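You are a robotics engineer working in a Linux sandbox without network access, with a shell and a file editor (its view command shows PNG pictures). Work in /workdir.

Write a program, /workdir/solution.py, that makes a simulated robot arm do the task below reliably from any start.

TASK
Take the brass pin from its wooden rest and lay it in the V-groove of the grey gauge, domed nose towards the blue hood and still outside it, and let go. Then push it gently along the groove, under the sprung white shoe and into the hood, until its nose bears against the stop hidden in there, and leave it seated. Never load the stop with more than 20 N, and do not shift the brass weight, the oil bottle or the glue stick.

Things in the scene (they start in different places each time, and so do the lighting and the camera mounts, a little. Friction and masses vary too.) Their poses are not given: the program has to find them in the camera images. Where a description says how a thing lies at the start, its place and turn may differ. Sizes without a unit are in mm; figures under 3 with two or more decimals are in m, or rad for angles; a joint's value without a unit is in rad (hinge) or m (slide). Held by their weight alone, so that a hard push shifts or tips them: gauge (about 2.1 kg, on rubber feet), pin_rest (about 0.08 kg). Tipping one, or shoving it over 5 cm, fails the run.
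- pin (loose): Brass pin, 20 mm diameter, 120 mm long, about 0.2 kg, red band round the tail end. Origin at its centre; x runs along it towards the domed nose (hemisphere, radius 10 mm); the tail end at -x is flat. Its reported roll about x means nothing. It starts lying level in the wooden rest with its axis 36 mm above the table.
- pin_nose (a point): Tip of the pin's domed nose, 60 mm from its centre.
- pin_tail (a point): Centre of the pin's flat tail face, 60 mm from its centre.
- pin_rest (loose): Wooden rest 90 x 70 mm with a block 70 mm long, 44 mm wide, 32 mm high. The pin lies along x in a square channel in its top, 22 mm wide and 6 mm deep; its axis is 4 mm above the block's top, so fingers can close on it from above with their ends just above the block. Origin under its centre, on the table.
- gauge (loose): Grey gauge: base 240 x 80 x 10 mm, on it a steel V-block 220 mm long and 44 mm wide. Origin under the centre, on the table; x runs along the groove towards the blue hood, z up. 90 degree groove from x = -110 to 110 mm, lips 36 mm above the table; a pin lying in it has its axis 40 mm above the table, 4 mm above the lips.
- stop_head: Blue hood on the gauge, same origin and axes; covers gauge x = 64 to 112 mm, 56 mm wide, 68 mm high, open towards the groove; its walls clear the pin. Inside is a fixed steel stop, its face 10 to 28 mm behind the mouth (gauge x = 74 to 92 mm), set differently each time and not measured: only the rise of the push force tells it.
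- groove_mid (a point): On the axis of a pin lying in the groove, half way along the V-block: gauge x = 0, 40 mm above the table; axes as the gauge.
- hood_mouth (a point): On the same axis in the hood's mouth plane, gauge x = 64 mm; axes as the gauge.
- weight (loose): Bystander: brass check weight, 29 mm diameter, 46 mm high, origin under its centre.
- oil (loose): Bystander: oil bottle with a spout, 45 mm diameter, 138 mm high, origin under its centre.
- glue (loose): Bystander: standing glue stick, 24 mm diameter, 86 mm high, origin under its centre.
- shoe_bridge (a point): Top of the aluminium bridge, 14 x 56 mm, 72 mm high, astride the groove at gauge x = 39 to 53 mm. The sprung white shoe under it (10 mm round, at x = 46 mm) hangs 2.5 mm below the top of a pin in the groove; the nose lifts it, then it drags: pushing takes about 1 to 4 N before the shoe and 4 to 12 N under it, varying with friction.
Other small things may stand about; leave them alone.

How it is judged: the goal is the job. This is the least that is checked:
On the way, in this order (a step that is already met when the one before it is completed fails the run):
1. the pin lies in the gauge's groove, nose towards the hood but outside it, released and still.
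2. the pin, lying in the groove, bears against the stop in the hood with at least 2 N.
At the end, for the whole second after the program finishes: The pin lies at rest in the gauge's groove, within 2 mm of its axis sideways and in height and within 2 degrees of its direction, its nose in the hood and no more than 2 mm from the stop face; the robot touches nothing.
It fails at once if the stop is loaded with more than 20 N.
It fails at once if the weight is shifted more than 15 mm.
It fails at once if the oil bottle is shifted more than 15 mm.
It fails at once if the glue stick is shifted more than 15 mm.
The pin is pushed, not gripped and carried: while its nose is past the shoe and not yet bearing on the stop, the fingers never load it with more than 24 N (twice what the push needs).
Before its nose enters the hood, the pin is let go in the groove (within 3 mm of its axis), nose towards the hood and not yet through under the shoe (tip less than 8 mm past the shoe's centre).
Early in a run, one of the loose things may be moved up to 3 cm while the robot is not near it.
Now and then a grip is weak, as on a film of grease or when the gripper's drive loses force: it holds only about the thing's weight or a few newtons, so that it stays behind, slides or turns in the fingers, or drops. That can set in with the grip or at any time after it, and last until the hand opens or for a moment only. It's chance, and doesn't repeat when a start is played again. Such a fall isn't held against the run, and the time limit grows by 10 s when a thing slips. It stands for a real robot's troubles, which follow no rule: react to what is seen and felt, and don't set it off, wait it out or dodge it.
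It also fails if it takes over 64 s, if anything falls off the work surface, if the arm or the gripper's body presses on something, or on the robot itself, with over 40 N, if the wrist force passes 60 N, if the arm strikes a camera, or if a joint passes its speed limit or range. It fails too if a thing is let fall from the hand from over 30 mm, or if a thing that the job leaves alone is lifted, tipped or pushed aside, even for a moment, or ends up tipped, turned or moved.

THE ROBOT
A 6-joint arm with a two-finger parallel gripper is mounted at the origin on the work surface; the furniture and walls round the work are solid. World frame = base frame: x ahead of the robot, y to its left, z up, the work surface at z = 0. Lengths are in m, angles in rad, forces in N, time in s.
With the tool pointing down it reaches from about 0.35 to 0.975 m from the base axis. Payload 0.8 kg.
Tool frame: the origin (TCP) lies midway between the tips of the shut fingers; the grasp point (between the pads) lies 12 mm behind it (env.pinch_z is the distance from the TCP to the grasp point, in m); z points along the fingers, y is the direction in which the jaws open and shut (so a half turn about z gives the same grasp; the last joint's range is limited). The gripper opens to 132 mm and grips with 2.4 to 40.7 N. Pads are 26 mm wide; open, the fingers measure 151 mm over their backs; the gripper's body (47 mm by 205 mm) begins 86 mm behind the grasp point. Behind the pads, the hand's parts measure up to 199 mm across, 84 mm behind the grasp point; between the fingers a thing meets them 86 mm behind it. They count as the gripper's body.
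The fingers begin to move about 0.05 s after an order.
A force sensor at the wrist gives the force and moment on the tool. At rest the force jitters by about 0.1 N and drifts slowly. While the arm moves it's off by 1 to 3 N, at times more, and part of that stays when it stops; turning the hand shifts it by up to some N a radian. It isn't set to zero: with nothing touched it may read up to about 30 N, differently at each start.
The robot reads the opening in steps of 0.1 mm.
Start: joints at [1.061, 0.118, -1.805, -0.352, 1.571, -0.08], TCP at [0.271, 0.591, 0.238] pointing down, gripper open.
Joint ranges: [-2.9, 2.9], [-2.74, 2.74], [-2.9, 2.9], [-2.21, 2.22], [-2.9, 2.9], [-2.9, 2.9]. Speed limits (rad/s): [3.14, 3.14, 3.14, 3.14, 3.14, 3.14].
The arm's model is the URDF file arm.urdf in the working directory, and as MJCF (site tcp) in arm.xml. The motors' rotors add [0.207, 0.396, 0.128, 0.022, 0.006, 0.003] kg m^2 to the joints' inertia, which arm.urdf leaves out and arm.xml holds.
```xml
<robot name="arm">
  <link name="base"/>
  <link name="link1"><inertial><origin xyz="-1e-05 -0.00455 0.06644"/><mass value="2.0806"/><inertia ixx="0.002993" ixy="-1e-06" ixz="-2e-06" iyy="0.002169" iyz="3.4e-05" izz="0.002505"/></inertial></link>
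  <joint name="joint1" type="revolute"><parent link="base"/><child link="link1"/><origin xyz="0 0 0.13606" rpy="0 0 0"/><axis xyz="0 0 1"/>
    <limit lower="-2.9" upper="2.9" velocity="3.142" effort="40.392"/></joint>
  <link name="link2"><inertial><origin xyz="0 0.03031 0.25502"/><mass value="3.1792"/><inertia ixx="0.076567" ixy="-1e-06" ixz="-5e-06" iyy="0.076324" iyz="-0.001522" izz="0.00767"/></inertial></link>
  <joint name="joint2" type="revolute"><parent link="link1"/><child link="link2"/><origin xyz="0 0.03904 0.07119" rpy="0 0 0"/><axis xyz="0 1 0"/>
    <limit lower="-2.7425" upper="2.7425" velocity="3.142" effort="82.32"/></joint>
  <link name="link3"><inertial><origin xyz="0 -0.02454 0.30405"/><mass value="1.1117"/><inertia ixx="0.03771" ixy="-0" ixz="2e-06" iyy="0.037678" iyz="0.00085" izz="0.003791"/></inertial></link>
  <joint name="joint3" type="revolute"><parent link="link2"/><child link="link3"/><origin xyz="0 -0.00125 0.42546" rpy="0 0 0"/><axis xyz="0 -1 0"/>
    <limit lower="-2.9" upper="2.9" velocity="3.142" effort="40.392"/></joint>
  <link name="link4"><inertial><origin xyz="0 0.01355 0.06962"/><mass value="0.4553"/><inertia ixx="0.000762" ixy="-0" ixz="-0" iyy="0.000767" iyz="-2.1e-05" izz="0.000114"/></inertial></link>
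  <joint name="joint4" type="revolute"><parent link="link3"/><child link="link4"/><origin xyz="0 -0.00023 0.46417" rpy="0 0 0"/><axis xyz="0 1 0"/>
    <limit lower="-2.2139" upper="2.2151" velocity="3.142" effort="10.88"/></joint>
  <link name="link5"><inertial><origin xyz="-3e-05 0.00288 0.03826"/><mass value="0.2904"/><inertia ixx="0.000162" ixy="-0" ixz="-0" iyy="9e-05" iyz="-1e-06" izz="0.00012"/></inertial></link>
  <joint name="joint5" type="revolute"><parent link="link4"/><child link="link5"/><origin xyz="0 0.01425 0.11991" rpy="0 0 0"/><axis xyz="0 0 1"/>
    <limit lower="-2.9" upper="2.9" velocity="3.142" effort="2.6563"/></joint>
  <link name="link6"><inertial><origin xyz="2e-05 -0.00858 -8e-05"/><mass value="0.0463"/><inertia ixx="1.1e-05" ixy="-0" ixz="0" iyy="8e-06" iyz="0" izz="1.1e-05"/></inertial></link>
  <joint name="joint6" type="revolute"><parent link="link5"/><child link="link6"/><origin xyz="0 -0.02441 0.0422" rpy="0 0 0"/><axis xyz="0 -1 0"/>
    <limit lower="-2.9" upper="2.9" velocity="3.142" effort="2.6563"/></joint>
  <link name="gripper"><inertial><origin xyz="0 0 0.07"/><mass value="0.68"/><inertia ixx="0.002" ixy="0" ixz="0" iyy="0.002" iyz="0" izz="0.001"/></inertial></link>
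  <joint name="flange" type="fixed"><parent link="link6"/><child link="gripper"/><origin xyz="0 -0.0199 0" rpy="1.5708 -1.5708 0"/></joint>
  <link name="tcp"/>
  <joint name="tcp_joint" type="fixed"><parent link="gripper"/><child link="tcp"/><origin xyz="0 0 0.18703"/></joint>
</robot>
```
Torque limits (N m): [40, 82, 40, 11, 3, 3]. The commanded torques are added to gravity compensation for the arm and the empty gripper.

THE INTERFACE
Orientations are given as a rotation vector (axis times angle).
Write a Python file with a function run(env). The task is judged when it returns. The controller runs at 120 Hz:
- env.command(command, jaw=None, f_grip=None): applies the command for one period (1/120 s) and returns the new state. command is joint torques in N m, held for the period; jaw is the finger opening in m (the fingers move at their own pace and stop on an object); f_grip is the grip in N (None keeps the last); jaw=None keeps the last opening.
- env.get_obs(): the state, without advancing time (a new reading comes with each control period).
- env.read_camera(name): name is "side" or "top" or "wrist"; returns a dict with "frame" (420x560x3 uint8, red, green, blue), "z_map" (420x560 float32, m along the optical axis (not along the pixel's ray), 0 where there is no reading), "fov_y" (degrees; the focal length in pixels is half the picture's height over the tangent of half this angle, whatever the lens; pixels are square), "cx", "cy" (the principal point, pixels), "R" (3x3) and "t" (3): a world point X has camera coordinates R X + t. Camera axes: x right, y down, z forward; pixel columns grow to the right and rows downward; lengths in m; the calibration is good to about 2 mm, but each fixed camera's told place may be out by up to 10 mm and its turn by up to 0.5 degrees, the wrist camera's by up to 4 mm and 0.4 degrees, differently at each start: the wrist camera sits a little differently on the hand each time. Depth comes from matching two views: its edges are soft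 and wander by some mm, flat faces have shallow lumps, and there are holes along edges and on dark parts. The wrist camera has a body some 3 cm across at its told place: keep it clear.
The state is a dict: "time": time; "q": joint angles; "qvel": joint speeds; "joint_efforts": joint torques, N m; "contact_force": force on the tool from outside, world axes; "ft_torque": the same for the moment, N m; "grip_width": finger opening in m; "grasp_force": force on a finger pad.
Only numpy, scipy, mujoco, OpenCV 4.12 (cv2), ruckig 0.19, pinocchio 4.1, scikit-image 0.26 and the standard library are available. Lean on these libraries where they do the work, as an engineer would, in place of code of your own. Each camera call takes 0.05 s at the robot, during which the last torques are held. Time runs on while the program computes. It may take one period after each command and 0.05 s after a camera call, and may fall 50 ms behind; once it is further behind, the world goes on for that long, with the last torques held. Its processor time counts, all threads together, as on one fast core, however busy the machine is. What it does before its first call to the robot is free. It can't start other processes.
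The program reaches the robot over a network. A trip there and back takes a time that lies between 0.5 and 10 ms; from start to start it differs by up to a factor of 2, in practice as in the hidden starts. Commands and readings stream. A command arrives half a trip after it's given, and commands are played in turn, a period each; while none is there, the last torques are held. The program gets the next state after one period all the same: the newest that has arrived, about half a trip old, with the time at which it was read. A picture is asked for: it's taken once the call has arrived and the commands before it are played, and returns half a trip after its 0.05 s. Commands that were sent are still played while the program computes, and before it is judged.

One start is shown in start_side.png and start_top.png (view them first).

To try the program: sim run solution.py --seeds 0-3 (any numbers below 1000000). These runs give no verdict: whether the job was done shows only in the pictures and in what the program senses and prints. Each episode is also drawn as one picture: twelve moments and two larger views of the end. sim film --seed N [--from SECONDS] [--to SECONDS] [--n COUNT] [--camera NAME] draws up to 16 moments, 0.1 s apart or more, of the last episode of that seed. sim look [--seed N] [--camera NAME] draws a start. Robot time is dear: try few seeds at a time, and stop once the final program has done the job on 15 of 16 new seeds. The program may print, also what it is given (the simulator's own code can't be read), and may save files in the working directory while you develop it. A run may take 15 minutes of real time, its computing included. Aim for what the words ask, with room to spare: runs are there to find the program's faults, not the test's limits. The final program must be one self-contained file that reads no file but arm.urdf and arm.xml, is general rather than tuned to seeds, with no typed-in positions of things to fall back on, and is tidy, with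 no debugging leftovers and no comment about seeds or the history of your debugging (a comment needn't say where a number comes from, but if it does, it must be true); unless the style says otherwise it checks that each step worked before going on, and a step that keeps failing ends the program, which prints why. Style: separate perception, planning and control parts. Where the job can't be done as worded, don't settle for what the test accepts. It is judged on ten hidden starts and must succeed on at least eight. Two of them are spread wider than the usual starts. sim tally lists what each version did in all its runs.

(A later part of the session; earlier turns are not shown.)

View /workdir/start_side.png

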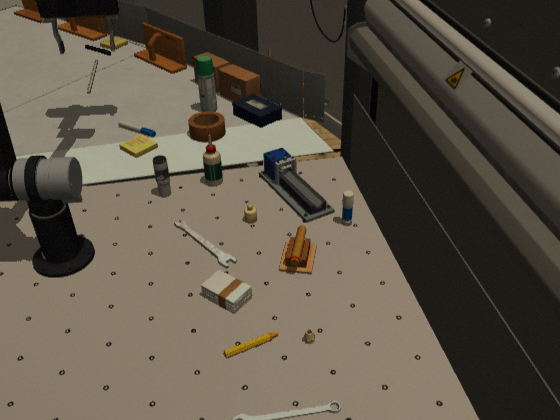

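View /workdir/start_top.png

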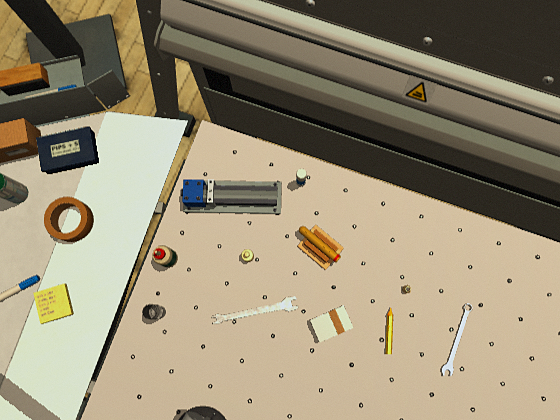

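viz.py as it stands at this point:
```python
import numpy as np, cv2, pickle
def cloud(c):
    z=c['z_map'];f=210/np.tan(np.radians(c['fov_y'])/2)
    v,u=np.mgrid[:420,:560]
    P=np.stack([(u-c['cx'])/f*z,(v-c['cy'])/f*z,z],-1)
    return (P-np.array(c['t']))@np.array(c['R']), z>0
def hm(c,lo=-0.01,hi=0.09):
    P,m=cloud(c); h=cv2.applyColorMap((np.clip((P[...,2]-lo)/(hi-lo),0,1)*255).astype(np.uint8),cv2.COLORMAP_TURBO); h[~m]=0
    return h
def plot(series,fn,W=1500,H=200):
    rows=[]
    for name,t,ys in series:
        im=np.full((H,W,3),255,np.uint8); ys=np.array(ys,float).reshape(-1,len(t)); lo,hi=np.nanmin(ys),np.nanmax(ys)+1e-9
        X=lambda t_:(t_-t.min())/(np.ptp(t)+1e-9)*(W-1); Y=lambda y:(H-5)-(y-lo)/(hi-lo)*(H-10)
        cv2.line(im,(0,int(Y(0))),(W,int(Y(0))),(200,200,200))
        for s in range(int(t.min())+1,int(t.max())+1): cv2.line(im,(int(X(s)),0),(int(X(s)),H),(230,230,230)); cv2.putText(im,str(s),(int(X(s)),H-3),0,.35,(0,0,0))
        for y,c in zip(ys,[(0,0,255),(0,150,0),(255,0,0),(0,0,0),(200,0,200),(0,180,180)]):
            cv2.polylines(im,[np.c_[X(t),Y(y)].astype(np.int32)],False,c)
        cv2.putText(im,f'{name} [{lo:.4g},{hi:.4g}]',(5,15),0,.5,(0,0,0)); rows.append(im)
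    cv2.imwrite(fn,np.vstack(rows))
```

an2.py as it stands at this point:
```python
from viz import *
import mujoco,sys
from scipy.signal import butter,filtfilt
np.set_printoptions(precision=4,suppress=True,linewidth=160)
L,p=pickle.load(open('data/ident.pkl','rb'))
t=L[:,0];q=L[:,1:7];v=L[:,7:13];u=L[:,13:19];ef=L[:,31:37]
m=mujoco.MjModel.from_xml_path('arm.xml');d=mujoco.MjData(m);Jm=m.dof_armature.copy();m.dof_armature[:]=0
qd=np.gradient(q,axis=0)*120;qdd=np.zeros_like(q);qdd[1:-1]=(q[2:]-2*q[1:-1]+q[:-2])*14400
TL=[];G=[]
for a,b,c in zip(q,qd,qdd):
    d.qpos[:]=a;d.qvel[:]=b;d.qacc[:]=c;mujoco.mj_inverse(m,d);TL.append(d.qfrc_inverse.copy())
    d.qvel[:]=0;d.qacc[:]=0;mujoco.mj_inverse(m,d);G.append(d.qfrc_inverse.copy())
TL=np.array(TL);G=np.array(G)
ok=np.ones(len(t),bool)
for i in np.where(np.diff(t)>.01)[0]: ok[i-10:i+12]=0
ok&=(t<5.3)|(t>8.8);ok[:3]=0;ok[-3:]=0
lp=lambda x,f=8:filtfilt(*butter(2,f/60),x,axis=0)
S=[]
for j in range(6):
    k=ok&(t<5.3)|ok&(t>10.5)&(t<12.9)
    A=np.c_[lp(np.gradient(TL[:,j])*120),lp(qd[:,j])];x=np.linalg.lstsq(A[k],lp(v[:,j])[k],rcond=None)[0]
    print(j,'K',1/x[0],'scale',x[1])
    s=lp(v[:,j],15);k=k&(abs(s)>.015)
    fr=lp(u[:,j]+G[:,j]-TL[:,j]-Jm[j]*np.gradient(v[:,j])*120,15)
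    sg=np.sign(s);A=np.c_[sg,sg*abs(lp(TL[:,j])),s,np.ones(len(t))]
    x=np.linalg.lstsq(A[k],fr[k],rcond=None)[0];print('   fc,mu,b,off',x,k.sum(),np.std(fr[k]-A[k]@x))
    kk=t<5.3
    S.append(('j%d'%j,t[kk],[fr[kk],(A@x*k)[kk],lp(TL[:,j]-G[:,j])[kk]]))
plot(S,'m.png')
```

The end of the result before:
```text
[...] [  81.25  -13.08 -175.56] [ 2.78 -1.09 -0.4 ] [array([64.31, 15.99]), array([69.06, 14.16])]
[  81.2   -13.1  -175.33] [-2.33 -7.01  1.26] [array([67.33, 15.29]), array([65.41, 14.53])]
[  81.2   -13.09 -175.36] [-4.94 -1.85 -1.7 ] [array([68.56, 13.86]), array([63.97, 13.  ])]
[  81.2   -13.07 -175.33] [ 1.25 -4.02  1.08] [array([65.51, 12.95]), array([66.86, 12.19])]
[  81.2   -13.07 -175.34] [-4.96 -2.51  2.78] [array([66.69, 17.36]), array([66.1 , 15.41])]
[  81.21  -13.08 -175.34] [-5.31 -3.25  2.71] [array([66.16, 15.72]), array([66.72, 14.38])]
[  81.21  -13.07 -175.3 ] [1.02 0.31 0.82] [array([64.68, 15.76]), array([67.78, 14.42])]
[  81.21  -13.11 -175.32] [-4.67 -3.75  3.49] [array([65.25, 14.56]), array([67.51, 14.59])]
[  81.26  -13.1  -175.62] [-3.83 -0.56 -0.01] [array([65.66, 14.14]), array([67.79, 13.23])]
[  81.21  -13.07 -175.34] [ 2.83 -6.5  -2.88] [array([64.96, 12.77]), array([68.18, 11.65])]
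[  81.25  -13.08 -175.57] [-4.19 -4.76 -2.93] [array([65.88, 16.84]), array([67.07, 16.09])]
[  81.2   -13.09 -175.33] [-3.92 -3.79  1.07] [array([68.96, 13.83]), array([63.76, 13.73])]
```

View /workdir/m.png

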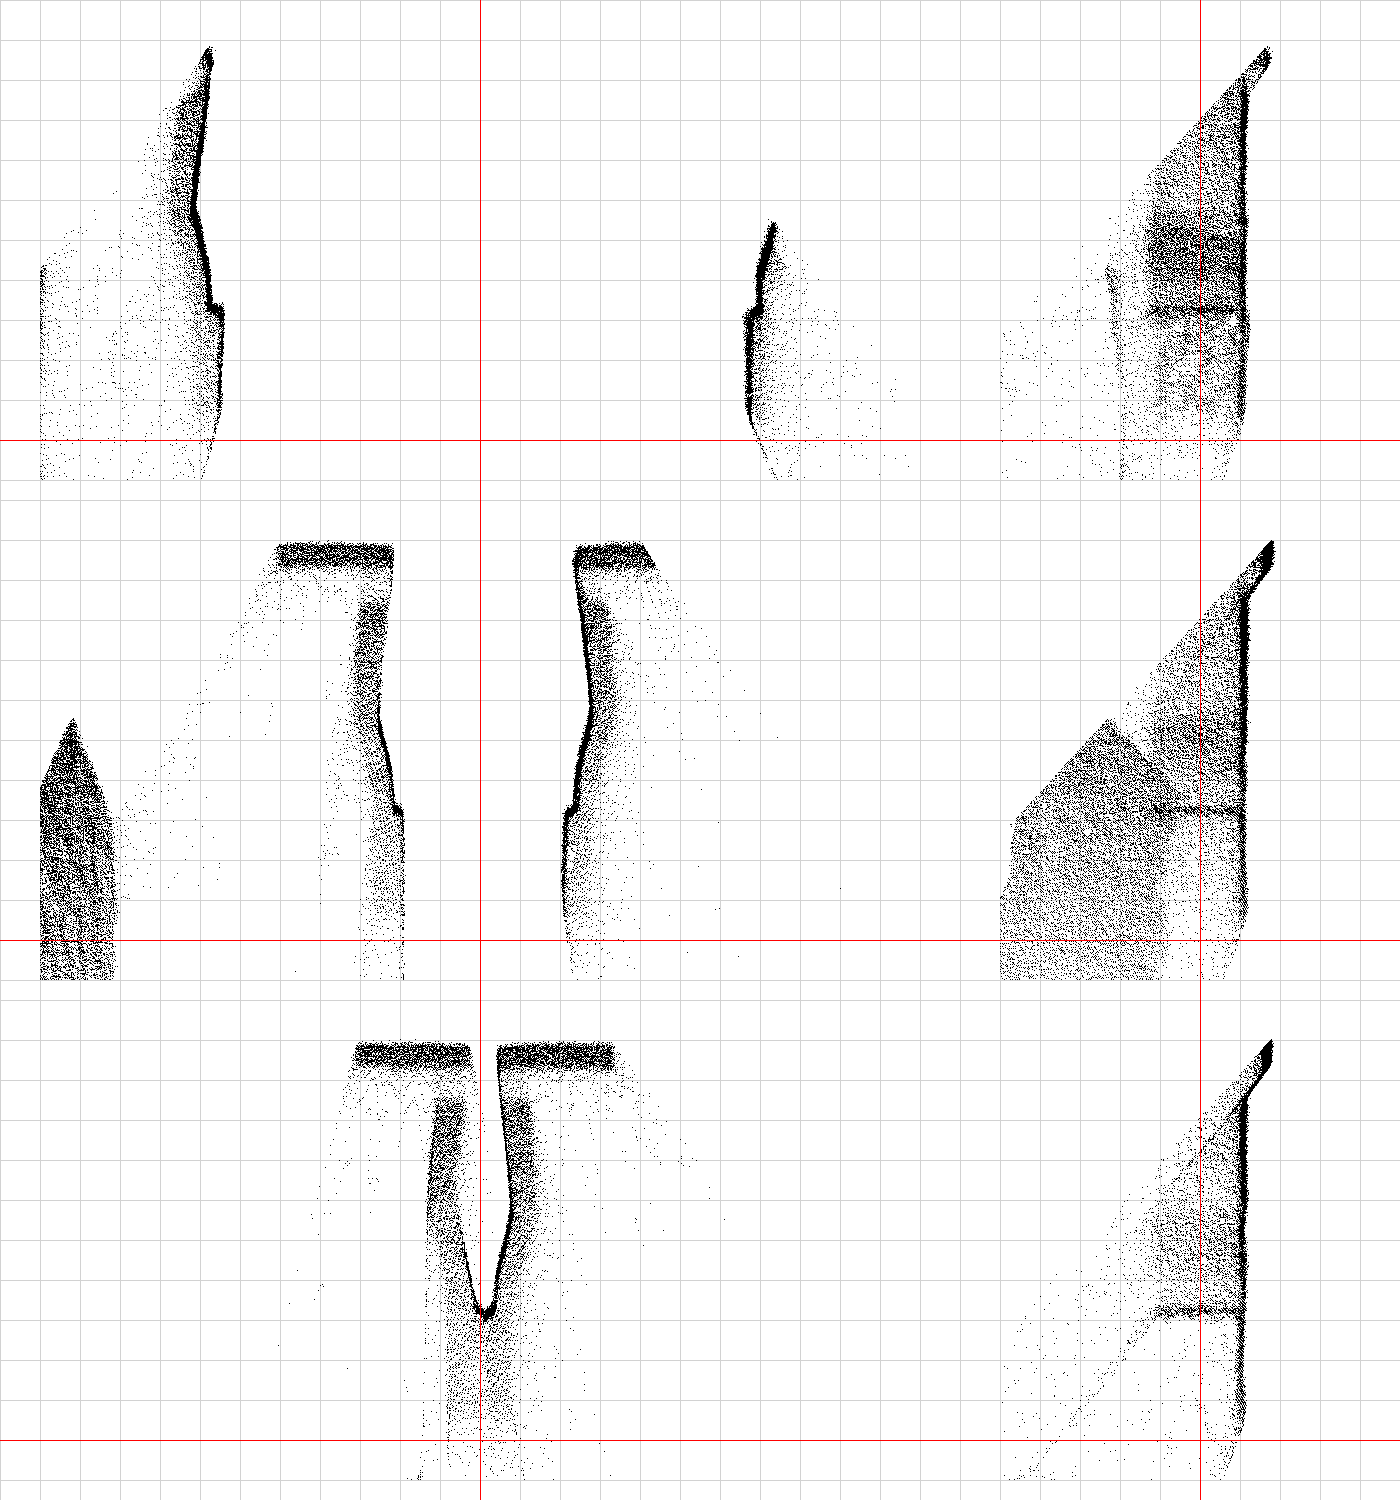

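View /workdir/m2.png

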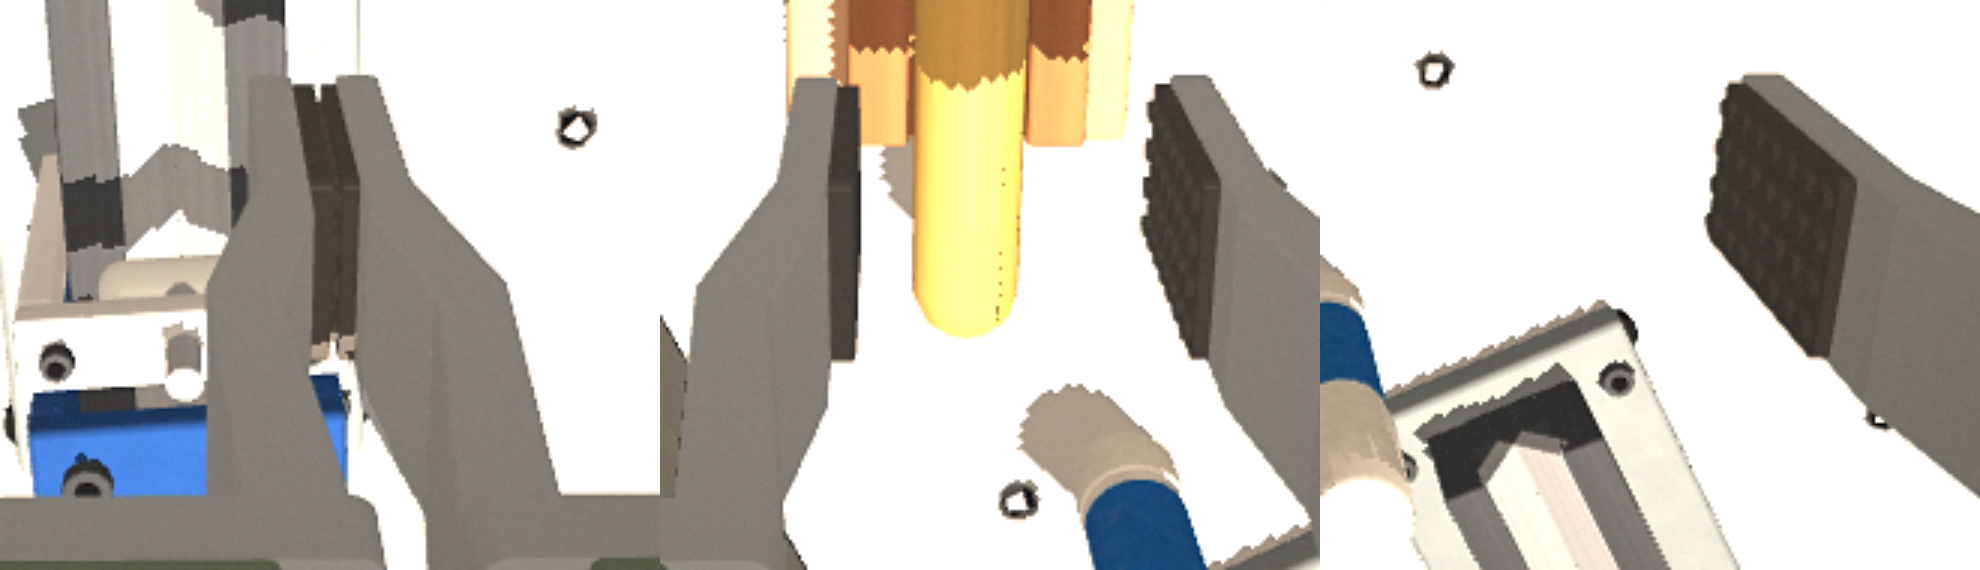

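```bash
cd /workdir; mkdir -p src; cat > src/0_head.py <<'E'
"""Lay the brass pin in the gauge's V-groove and push it home against the hidden stop.

Parts, in order: perception (pictures -> poses), planning (poses -> hand poses that
clear the surroundings), control (hand poses -> joint torques) and the job itself.
Units are m, rad, N and s.
"""
from collections import deque
from dataclasses import dataclass

import cv2
import mujoco
import numpy as np
from scipy.optimize import least_squares
from scipy.spatial.transform import Rotation

UP = np.array([0.0, 0.0, 1.0])

PIN_RADIUS = 0.010
PIN_HALF = 0.060
BAND_FROM_TAIL = 0.008
REST_AXIS_HEIGHT = 0.036

# Gauge frame: x along the groove towards the hood, z up from the table.
GROOVE_AXIS_HEIGHT = 0.040
LIP_HEIGHT = 0.036
BRIDGE_X = 0.039
HOOD_CENTRE_X = 0.088
STOP_X = (0.074, 0.092)

# Tool frame: z along the fingers, y across the jaws, the camera on the +x side.
FINGER_HALF_WIDTH = 0.0125
FINGER_THICKNESS = 0.0095
JAW_FULL = 0.132


class StepFailed(Exception):
    """A step did not work; the message says why."""


@dataclass
class Pose:
    """Rigid frame: axes R (columns) and origin p in the parent frame."""
    R: np.ndarray
    p: np.ndarray

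    def __matmul__(self, other):
        return Pose(self.R @ other.R, self.R @ other.p + self.p)

    def inverse(self):
        return Pose(self.R.T, -self.R.T @ self.p)

    def to_parent(self, points):
        return np.asarray(points) @ self.R.T + self.p

    def to_local(self, points):
        return (np.asarray(points) - self.p) @ self.R

    def moved(self, shift):
        return Pose(self.R, self.p + shift)


def unit(vector):
    return vector / np.linalg.norm(vector)


def turn(rotvec):
    return Rotation.from_rotvec(rotvec).as_matrix()


def frame_along(direction, origin):
    """Frame whose x is the direction and whose y is level."""
    x = unit(np.asarray(direction, float))
    y = unit(np.cross(UP, x))
    return Pose(np.column_stack([x, y, np.cross(x, y)]), np.asarray(origin, float))


E
cat > src/3_control.py <<'E'
# ------------------------------------------------------------------------- control

DT = 1 / 120


class Kinematics:
    """Kinematics and rigid-body dynamics of the arm, without gravity."""

    def __init__(self):
        self.model = mujoco.MjModel.from_xml_path("arm.xml")
        self.data = mujoco.MjData(self.model)
        self.gravity = self.model.opt.gravity.copy()
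        self.model.opt.gravity[:] = 0

    def tool(self, q):
        self.data.qpos[:] = q
        mujoco.mj_kinematics(self.model, self.data)
        return Pose(self.data.site_xmat[0].reshape(3, 3).copy(), self.data.site_xpos[0].copy())

    def jacobian(self, q):
        self.tool(q)
        mujoco.mj_comPos(self.model, self.data)
        jac = np.zeros((6, 6))
        mujoco.mj_jacSite(self.model, self.data, jac[:3], jac[3:], 0)
        return jac

    def solve(self, pose, q, iterations=2):
        """Joint angles for a tool pose, by Newton steps from nearby angles q."""
        for _ in range(iterations):
            now = self.tool(q)
            twist = np.r_[pose.p - now.p, cv2.Rodrigues(pose.R @ now.R.T)[0].ravel()]
            q = q + np.clip(np.linalg.solve(self.jacobian(q), twist), -0.3, 0.3)
        return q

    def torque(self, q, speed, acceleration, gravity=False):
        self.model.opt.gravity[:] = self.gravity * gravity
        self.data.qpos[:], self.data.qvel[:], self.data.qacc[:] = q, speed, acceleration
        mujoco.mj_inverse(self.model, self.data)
        return self.data.qfrc_inverse.copy()


class JointServo:
    """Tracking for geared joints with a spring, play and much friction.

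    The angle is read behind the spring and the speed at the motor. The stiff part of
    the loop acts on the motor's angle (the speed, integrated and slowly pulled to the
    angle read), so that it does not excite the spring.
    """
    KP = np.array([220.0, 420.0, 260.0, 42.0, 9.0, 4.0])
    KD = np.array([13.0, 22.0, 8.5, 1.2, 0.2, 0.05])
    INTEGRAL_RATE = 5.0
    BLEND_RATE = 6.0
    SPEED_SCALE = np.array([0.985, 0.99, 1.0, 0.9, 0.75, 0.77])
    COULOMB = np.array([1.4, 2.4, 1.6, 0.33, 0.09, 0.075])
    LOAD_FRICTION = 0.2
    VISCOUS = np.array([1.2, 1.6, 1.2, 0.7, 0.22, 0.23])
    LIMIT = np.array([40.0, 82.0, 40.0, 10.8, 2.65, 2.65])
    CREEP_SPEED = np.array([0.008, 0.008, 0.008, 0.015, 0.03, 0.03])
    CREEP_RATE = 5.0

    def __init__(self, kinematics, q):
        self.kinematics = kinematics
        self.motor = q.copy()
        self.integral = np.zeros(6)

    def torque(self, state, q, speed, acceleration):
        motor_speed = state["qvel"] / self.SPEED_SCALE
        self.motor += DT * (motor_speed + self.BLEND_RATE * (state["q"] - self.motor))
        error = q - self.motor
        self.integral += DT * self.INTEGRAL_RATE * self.KP * np.clip(error, -0.01, 0.01)
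        self.integral = np.clip(self.integral, -self.LIMIT, self.LIMIT)

        inertial = self.kinematics.torque(q, speed, acceleration)
        load = self.kinematics.torque(q, speed, acceleration, gravity=True)
        friction = self.COULOMB + self.LOAD_FRICTION * np.abs(load)
        heading = np.tanh((speed + self.CREEP_RATE * error) / self.CREEP_SPEED)
        torque = (inertial + 0.85 * friction * heading + self.VISCOUS * speed
                  + self.KP * error + self.KD * (speed - motor_speed) + self.integral)
        return np.clip(torque, -self.LIMIT, self.LIMIT)


class Arm:
    """Streams tool poses to the robot and keeps its latest readings."""
    BUMP_FORCE = 28.0
    MAX_JOINT_SPEED = 2.2

    def __init__(self, env, kinematics):
        self.env = env
        self.kinematics = kinematics
        self.state = env.get_obs()
        self.q = self.state["q"].copy()
        self.speed = np.zeros(6)
        self.target = kinematics.tool(self.q)
        self.servo = JointServo(kinematics, self.q)
        self.jaw, self.grip = JAW_FULL, 30.0
        self.forces = deque([self.pose.R.T @ self.state["contact_force"]], maxlen=24)
        self.force_zero = self.forces[0]

    @property
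    def pose(self):
        return self.kinematics.tool(self.state["q"])

    @property
    def time(self):
        return self.state["time"]

    @property
    def width(self):
        return self.state["grip_width"]

    def force(self, samples=5):
        """Outside force on the tool since the last tare, in world axes."""
        return self.pose.R @ (np.mean(list(self.forces)[-samples:], axis=0) - self.force_zero)

    def tare(self):
        self.force_zero = np.mean(self.forces, axis=0)

    def send(self, torque):
        self.state = self.env.command(torque, jaw=self.jaw, f_grip=self.grip)
        self.forces.append(self.pose.R.T @ self.state["contact_force"])

    def track(self, pose):
        """One control period towards a pose next to the last one."""
        q = self.kinematics.solve(pose, self.q)
        speed = (q - self.q) / DT
        if np.abs(speed).max() > self.MAX_JOINT_SPEED or np.any(
                np.abs(q) > self.kinematics.model.jnt_range[:, 1] - 0.05):
            self.speed = np.zeros(6)
            raise StepFailed("the move is beyond a joint's range or speed")
        acceleration = np.clip((speed - self.speed) / DT, -8, 8)
        self.q, self.speed, self.target = q, speed, pose
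        self.send(self.servo.torque(self.state, q, speed, acceleration))

    def hold(self, seconds):
        for _ in range(round(seconds / DT)):
            self.track(self.target)

    def settle(self, tolerance=0.001, timeout=0.8):
        """Hold until the tool has stayed on target for a moment."""
        good = 0
        for _ in range(round(timeout / DT)):
            self.track(self.target)
            good = good + 1 if np.linalg.norm(self.pose.p - self.target.p) < tolerance else 0
            if good >= 15:
                break

    def stay(self):
        """Make the place where the tool is the target."""
        self.q, self.speed, self.target = self.state["q"].copy(), np.zeros(6), self.pose
        self.servo.integral[:] = 0

    def move(self, goal, speed=0.25, until=None):
        """Straight, minimum-jerk move. If until() turns true it brakes and returns True."""
        start = self.target
        shift = goal.p - start.p
        spin = self._spin(start, goal)
        distance = np.linalg.norm(shift)
        duration = max(1.875 * distance / speed, 2.6 * np.sqrt(distance),
                       1.5 * np.linalg.norm(spin), 1.1 * np.sqrt(np.linalg.norm(spin)), 0.3)
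        phase, pace, interrupted = 0.0, 1.0, False
        while phase < 1 and pace > 0:
            phase = min(1.0, phase + pace * DT / duration)
            s = phase ** 3 * (10 - 15 * phase + 6 * phase ** 2)
            self.track(Pose(turn(s * spin) @ start.R, start.p + s * shift))
            if np.linalg.norm(self.force()) > self.BUMP_FORCE:
                self.stay()
                raise StepFailed("the hand ran into something")
            interrupted = interrupted or (until is not None and until())
            if interrupted:
                pace -= DT / max(speed, 0.03)
        return interrupted

    def _spin(self, start, goal):
        """Rotation from start to goal, the way round that keeps the last joint in range."""
        spin = Rotation.from_matrix(goal.R @ start.R.T).as_rotvec()
        swing = np.arctan2(goal.p[1], goal.p[0]) - np.arctan2(start.p[1], start.p[0])
        if abs(self.q[5] + swing - spin[2]) > np.pi and np.linalg.norm(spin) > 0.1:
            spin -= 2 * np.pi * unit(spin)
        return spin

    def set_jaw(self, opening, timeout=1.2):
        """Move the fingers and wait until they have stopped."""
        self.jaw = opening
        widths = deque(maxlen=16)
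        for _ in range(round(timeout / DT)):
            self.track(self.target)
            widths.append(self.width)
            if len(widths) == widths.maxlen and np.ptp(widths) < 0.0003:
                break

    def picture(self, name):
        """Take a picture. Gear friction holds the arm while it is taken and studied."""
        self.servo.integral[:] = 0
        self.send(np.zeros(6))
        return self.env.read_camera(name)


E
cat > fake.py <<'E'
import numpy as np, mujoco
class Fake:
    def __init__(s,q0,delay=0.006,fs=1.,seed=0,K=1.):
        s.m=mujoco.MjModel.from_xml_path('arm.xml');s.Jm=s.m.dof_armature.copy();s.m.dof_armature[:]=[0,0,0,0,0,0.0005];s.m.opt.timestep=s.h=1/1440
        s.m.dof_damping[:]=[.3,.3,.3,.03,.01,.003];s.m.dof_frictionloss[:]=[.05,.05,.05,.01,.005,.004]
        s.d=mujoco.MjData(s.m);s.g=mujoco.MjData(s.m);s.d.qpos[:]=q0;s.r=np.random.default_rng(seed)
        s.K=np.array([1000,2500,950,200,33,30.])*K;s.bl=np.array([.0055,.003,.004,.004,.004,.004])
        s.fc=np.array([1.45,2.5,1.6,.35,.09,.077])*fs;s.mu=.21*fs;s.b=np.array([1.23,1.6,1.2,.8,.23,.23])
        s.lim=np.array([40,82,40,10.88,2.656,2.656])
        G=s.G();s.th=q0+G/s.K+np.sign(G)*s.bl*(abs(G)>.1);s.v=np.zeros(6);s.t=0;s.n=round(delay/s.h);s.Q=[np.zeros(6)]*s.n;s.F=np.zeros(3);s.ext=None;s.log=[];s.u=np.zeros(6)
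    def G(s): s.g.qpos[:]=s.d.qpos;mujoco.mj_forward(s.m,s.g);return s.g.qfrc_bias.copy()
    def get_obs(s): return dict(time=s.t,q=s.d.qpos+s.r.normal(0,2e-5,6),qvel=s.v*[.985,.99,1,.9,.75,.77]+s.r.normal(0,8e-4,6),contact_force=s.F+s.r.normal(0,.15,3),grip_width=0.02,grasp_force=0)
    def command(s,u,jaw=None,f_grip=None):
        G=s.G();s.u=u
        for i in range(12):
            s.Q.append(u);w=np.clip(s.Q.pop(0)+G,-s.lim,s.lim)
            df=s.th-s.d.qpos;e=df-np.clip(df,-s.bl,s.bl);ts=s.K*e+(e!=0)*s.K*.0012*(s.v-s.d.qvel)
            vf=s.v+s.h*(w-ts-s.b*s.v)/s.Jm;fr=s.h*(s.fc+s.mu*abs(ts))/s.Jm
            s.v=vf-np.clip(vf,-fr,fr);s.th=s.th+s.h*s.v;s.d.qfrc_applied[:]=ts
            if s.ext:
                s.F=s.ext(s.d.site_xpos[0]);mujoco.mj_applyFT(s.m,s.d,s.F,np.zeros(3),s.d.site_xpos[0],7,s.d.qfrc_applied)
            mujoco.mj_step(s.m,s.d)
        s.t+=1/120;return s.get_obs()
    def read_camera(s,n):
        for i in range(25): s.command(s.u)
E
cat > tune.py <<'E'
import sys
from viz import *
from fake import Fake
exec(open('src/0_head.py').read()+open('src/3_control.py').read())
np.set_printoptions(precision=1,suppress=True,linewidth=200)
def down(x,y,z,a): return Pose(np.array([[-np.cos(a),-np.sin(a),0],[-np.sin(a),np.cos(a),0],[0,0,-1]]),np.array([x,y,z]))
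def trial(show=False,**k):
    env=Fake(np.array([1.061,0.118,-1.805,-0.352,1.571,-0.08]),**k);a=Arm(env,Kinematics());L=[]
    tr=a.track
    def t2(p): tr(p);L.append(np.r_[a.time,(a.pose.p-p.p)*1e3,a.state['q']-a.q,a.state['qvel']])
    a.track=t2;E=[];M=[]
    for P,sp in [(down(.45,-.4,.24,.8),.7),(down(.47,-.42,.13,.8),.25),(down(.49,-.44,.065,.8),.25),(down(.49,-.44,.033,.8),.04),(down(.49,-.44,.1,.8),.15),(down(.55,-.15,.1,1.3),.25),(down(.56,-.14,.07,1.3),.25),(down(.56,-.14,.037,1.3),.04),(down(.585,-.06,.037,1.3),.04)]:
        n=len(L);a.move(P,sp);M.append(np.linalg.norm(np.array(L[n:])[:,1:4],axis=1).max());a.settle();E.append(np.linalg.norm(L[-1][1:4]));a.picture('w')
    L=np.array(L);print(k,'max',np.array(M),'end',np.array(E),'T %.1f'%a.time,'hf %.1f'%(1e3*np.diff(L[:,10:],2,axis=0).std()))
    if show: plot([('xyz',L[:,0],L[:,1:4].T)]+[('j%d'%j,L[:,0],[L[:,4+j]*10,L[:,10+j]*.3]) for j in range(6)],'m.png')
if __name__=='__main__':
  for s in sys.argv[1:] or ['']:
    print(s);S={k:np.copy(v) for k,v in vars(JointServo).items() if k.isupper()};J=JointServo;exec(s)
    trial(True);trial(delay=.012);trial(delay=.003,fs=.7);trial(delay=.01,fs=1.3)
    for k,v in S.items(): setattr(J,k,v)
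E
time python tune.py
```

View /workdir/m.png

```text

{} max [7.4 6.5 8.1 7.  4.8 7.6 6.7 6.4 8.8] end [7.  2.2 3.6 1.3 1.6 0.7 1.  1.2 0.3] T 26.1 hf 3.3
{'delay': 0.012} max [ 8.6  9.3 10.2  3.2  4.7  7.4  8.5  4.6  9.3] end [1.2 5.3 7.2 0.6 1.7 0.8 2.5 1.4 2.3] T 24.9 hf 36.2
{'delay': 0.003, 'fs': 0.7} max [6.9 6.7 4.4 3.  3.3 7.6 3.5 3.3 8.4] end [1.1 4.1 2.9 1.2 1.2 0.9 4.8 0.9 5. ] T 25.6 hf 3.3
{'delay': 0.01, 'fs': 1.3} max [12.   8.3 13.2  4.6  6.8  8.3  8.7  3.   9. ] end [0.8 1.1 2.7 0.9 2.  0.4 1.4 0.8 0.8] T 24.8 hf 19.4

real	0m6.988s
user	0m7.427s
sys	0m0.096s
```

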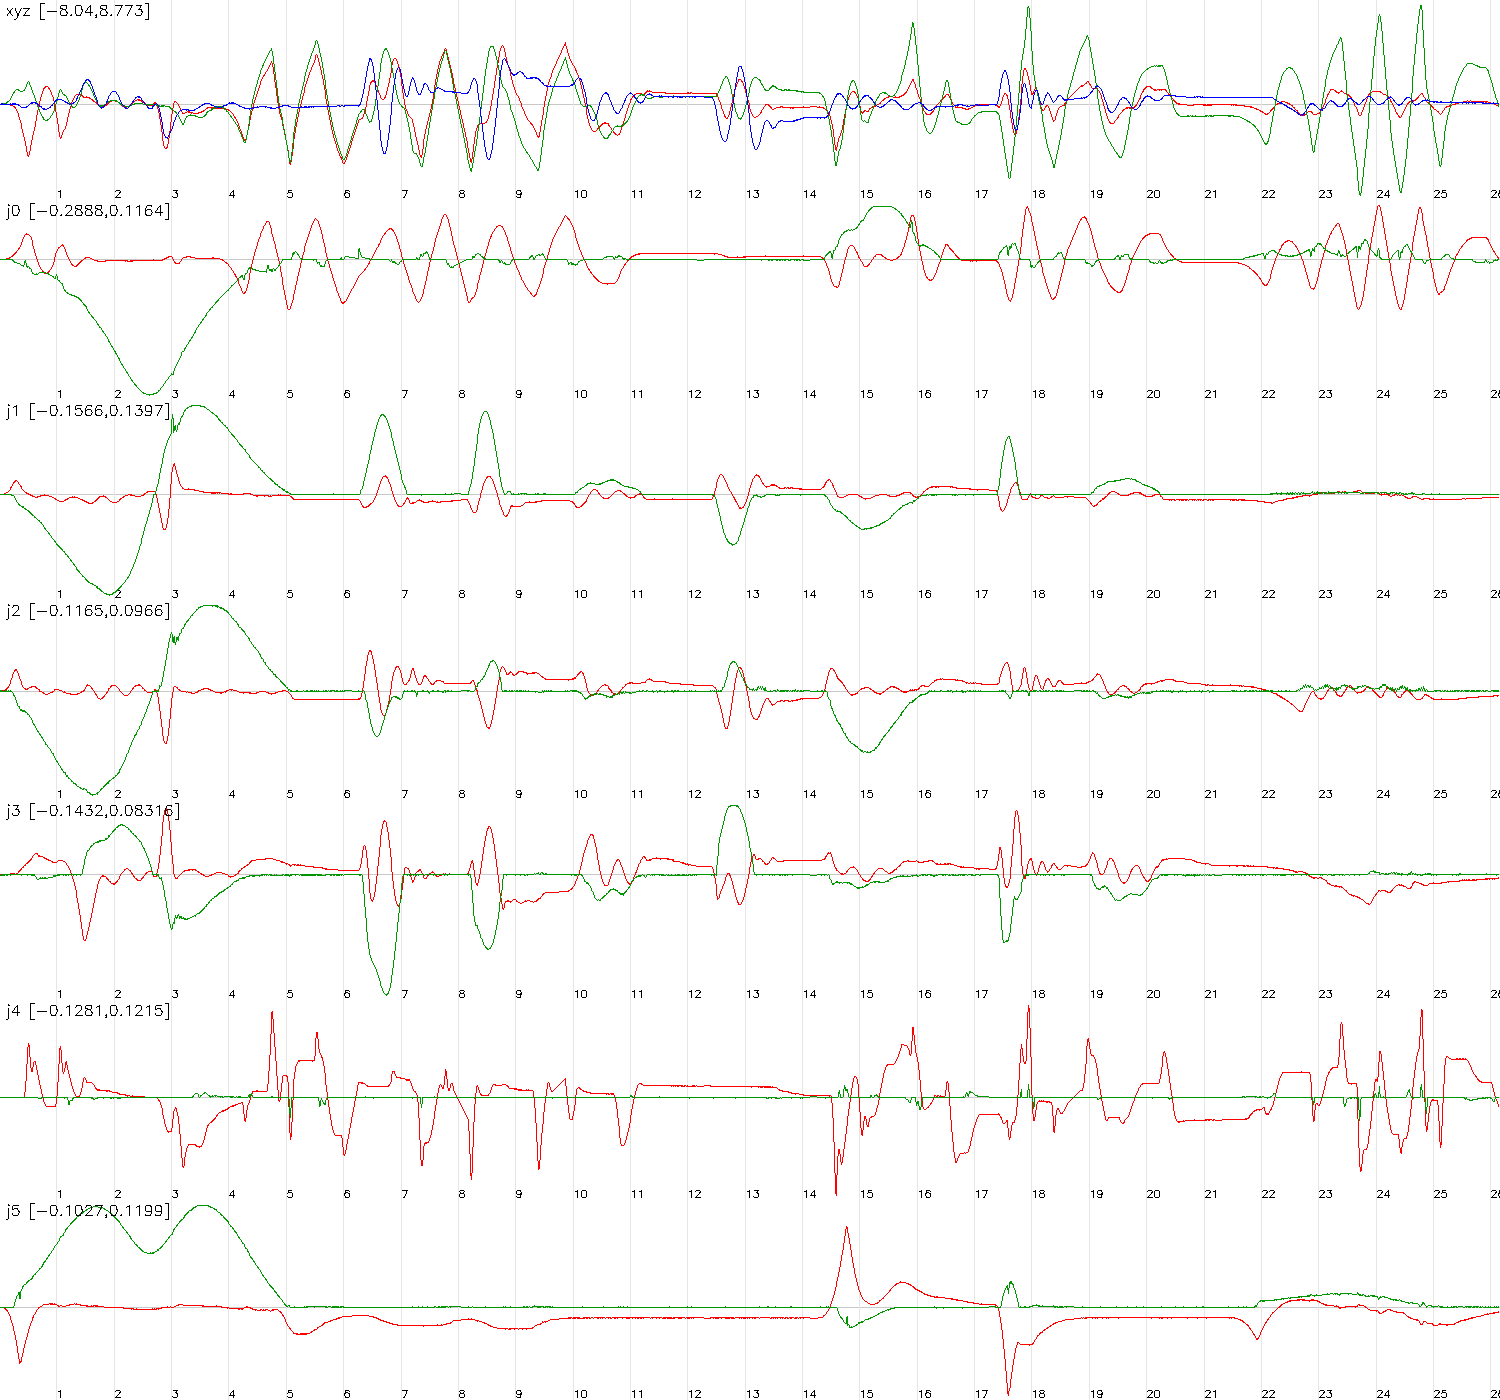

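```bash
cd /workdir; cat >> an2.py <<'E'
k=(t>1.3)&(t<5.4);k2=(t>10.2)&(t<13.2)
plot([('j%d'%j,t[kk],[np.clip(qd[kk,j],-.08,.08),np.clip(v[kk,j],-.08,.08)]) for j in (0,4,5) for kk in (k,k2)],'m2.png')
E
python an2.py >/dev/null
```

View /workdir/m2.png

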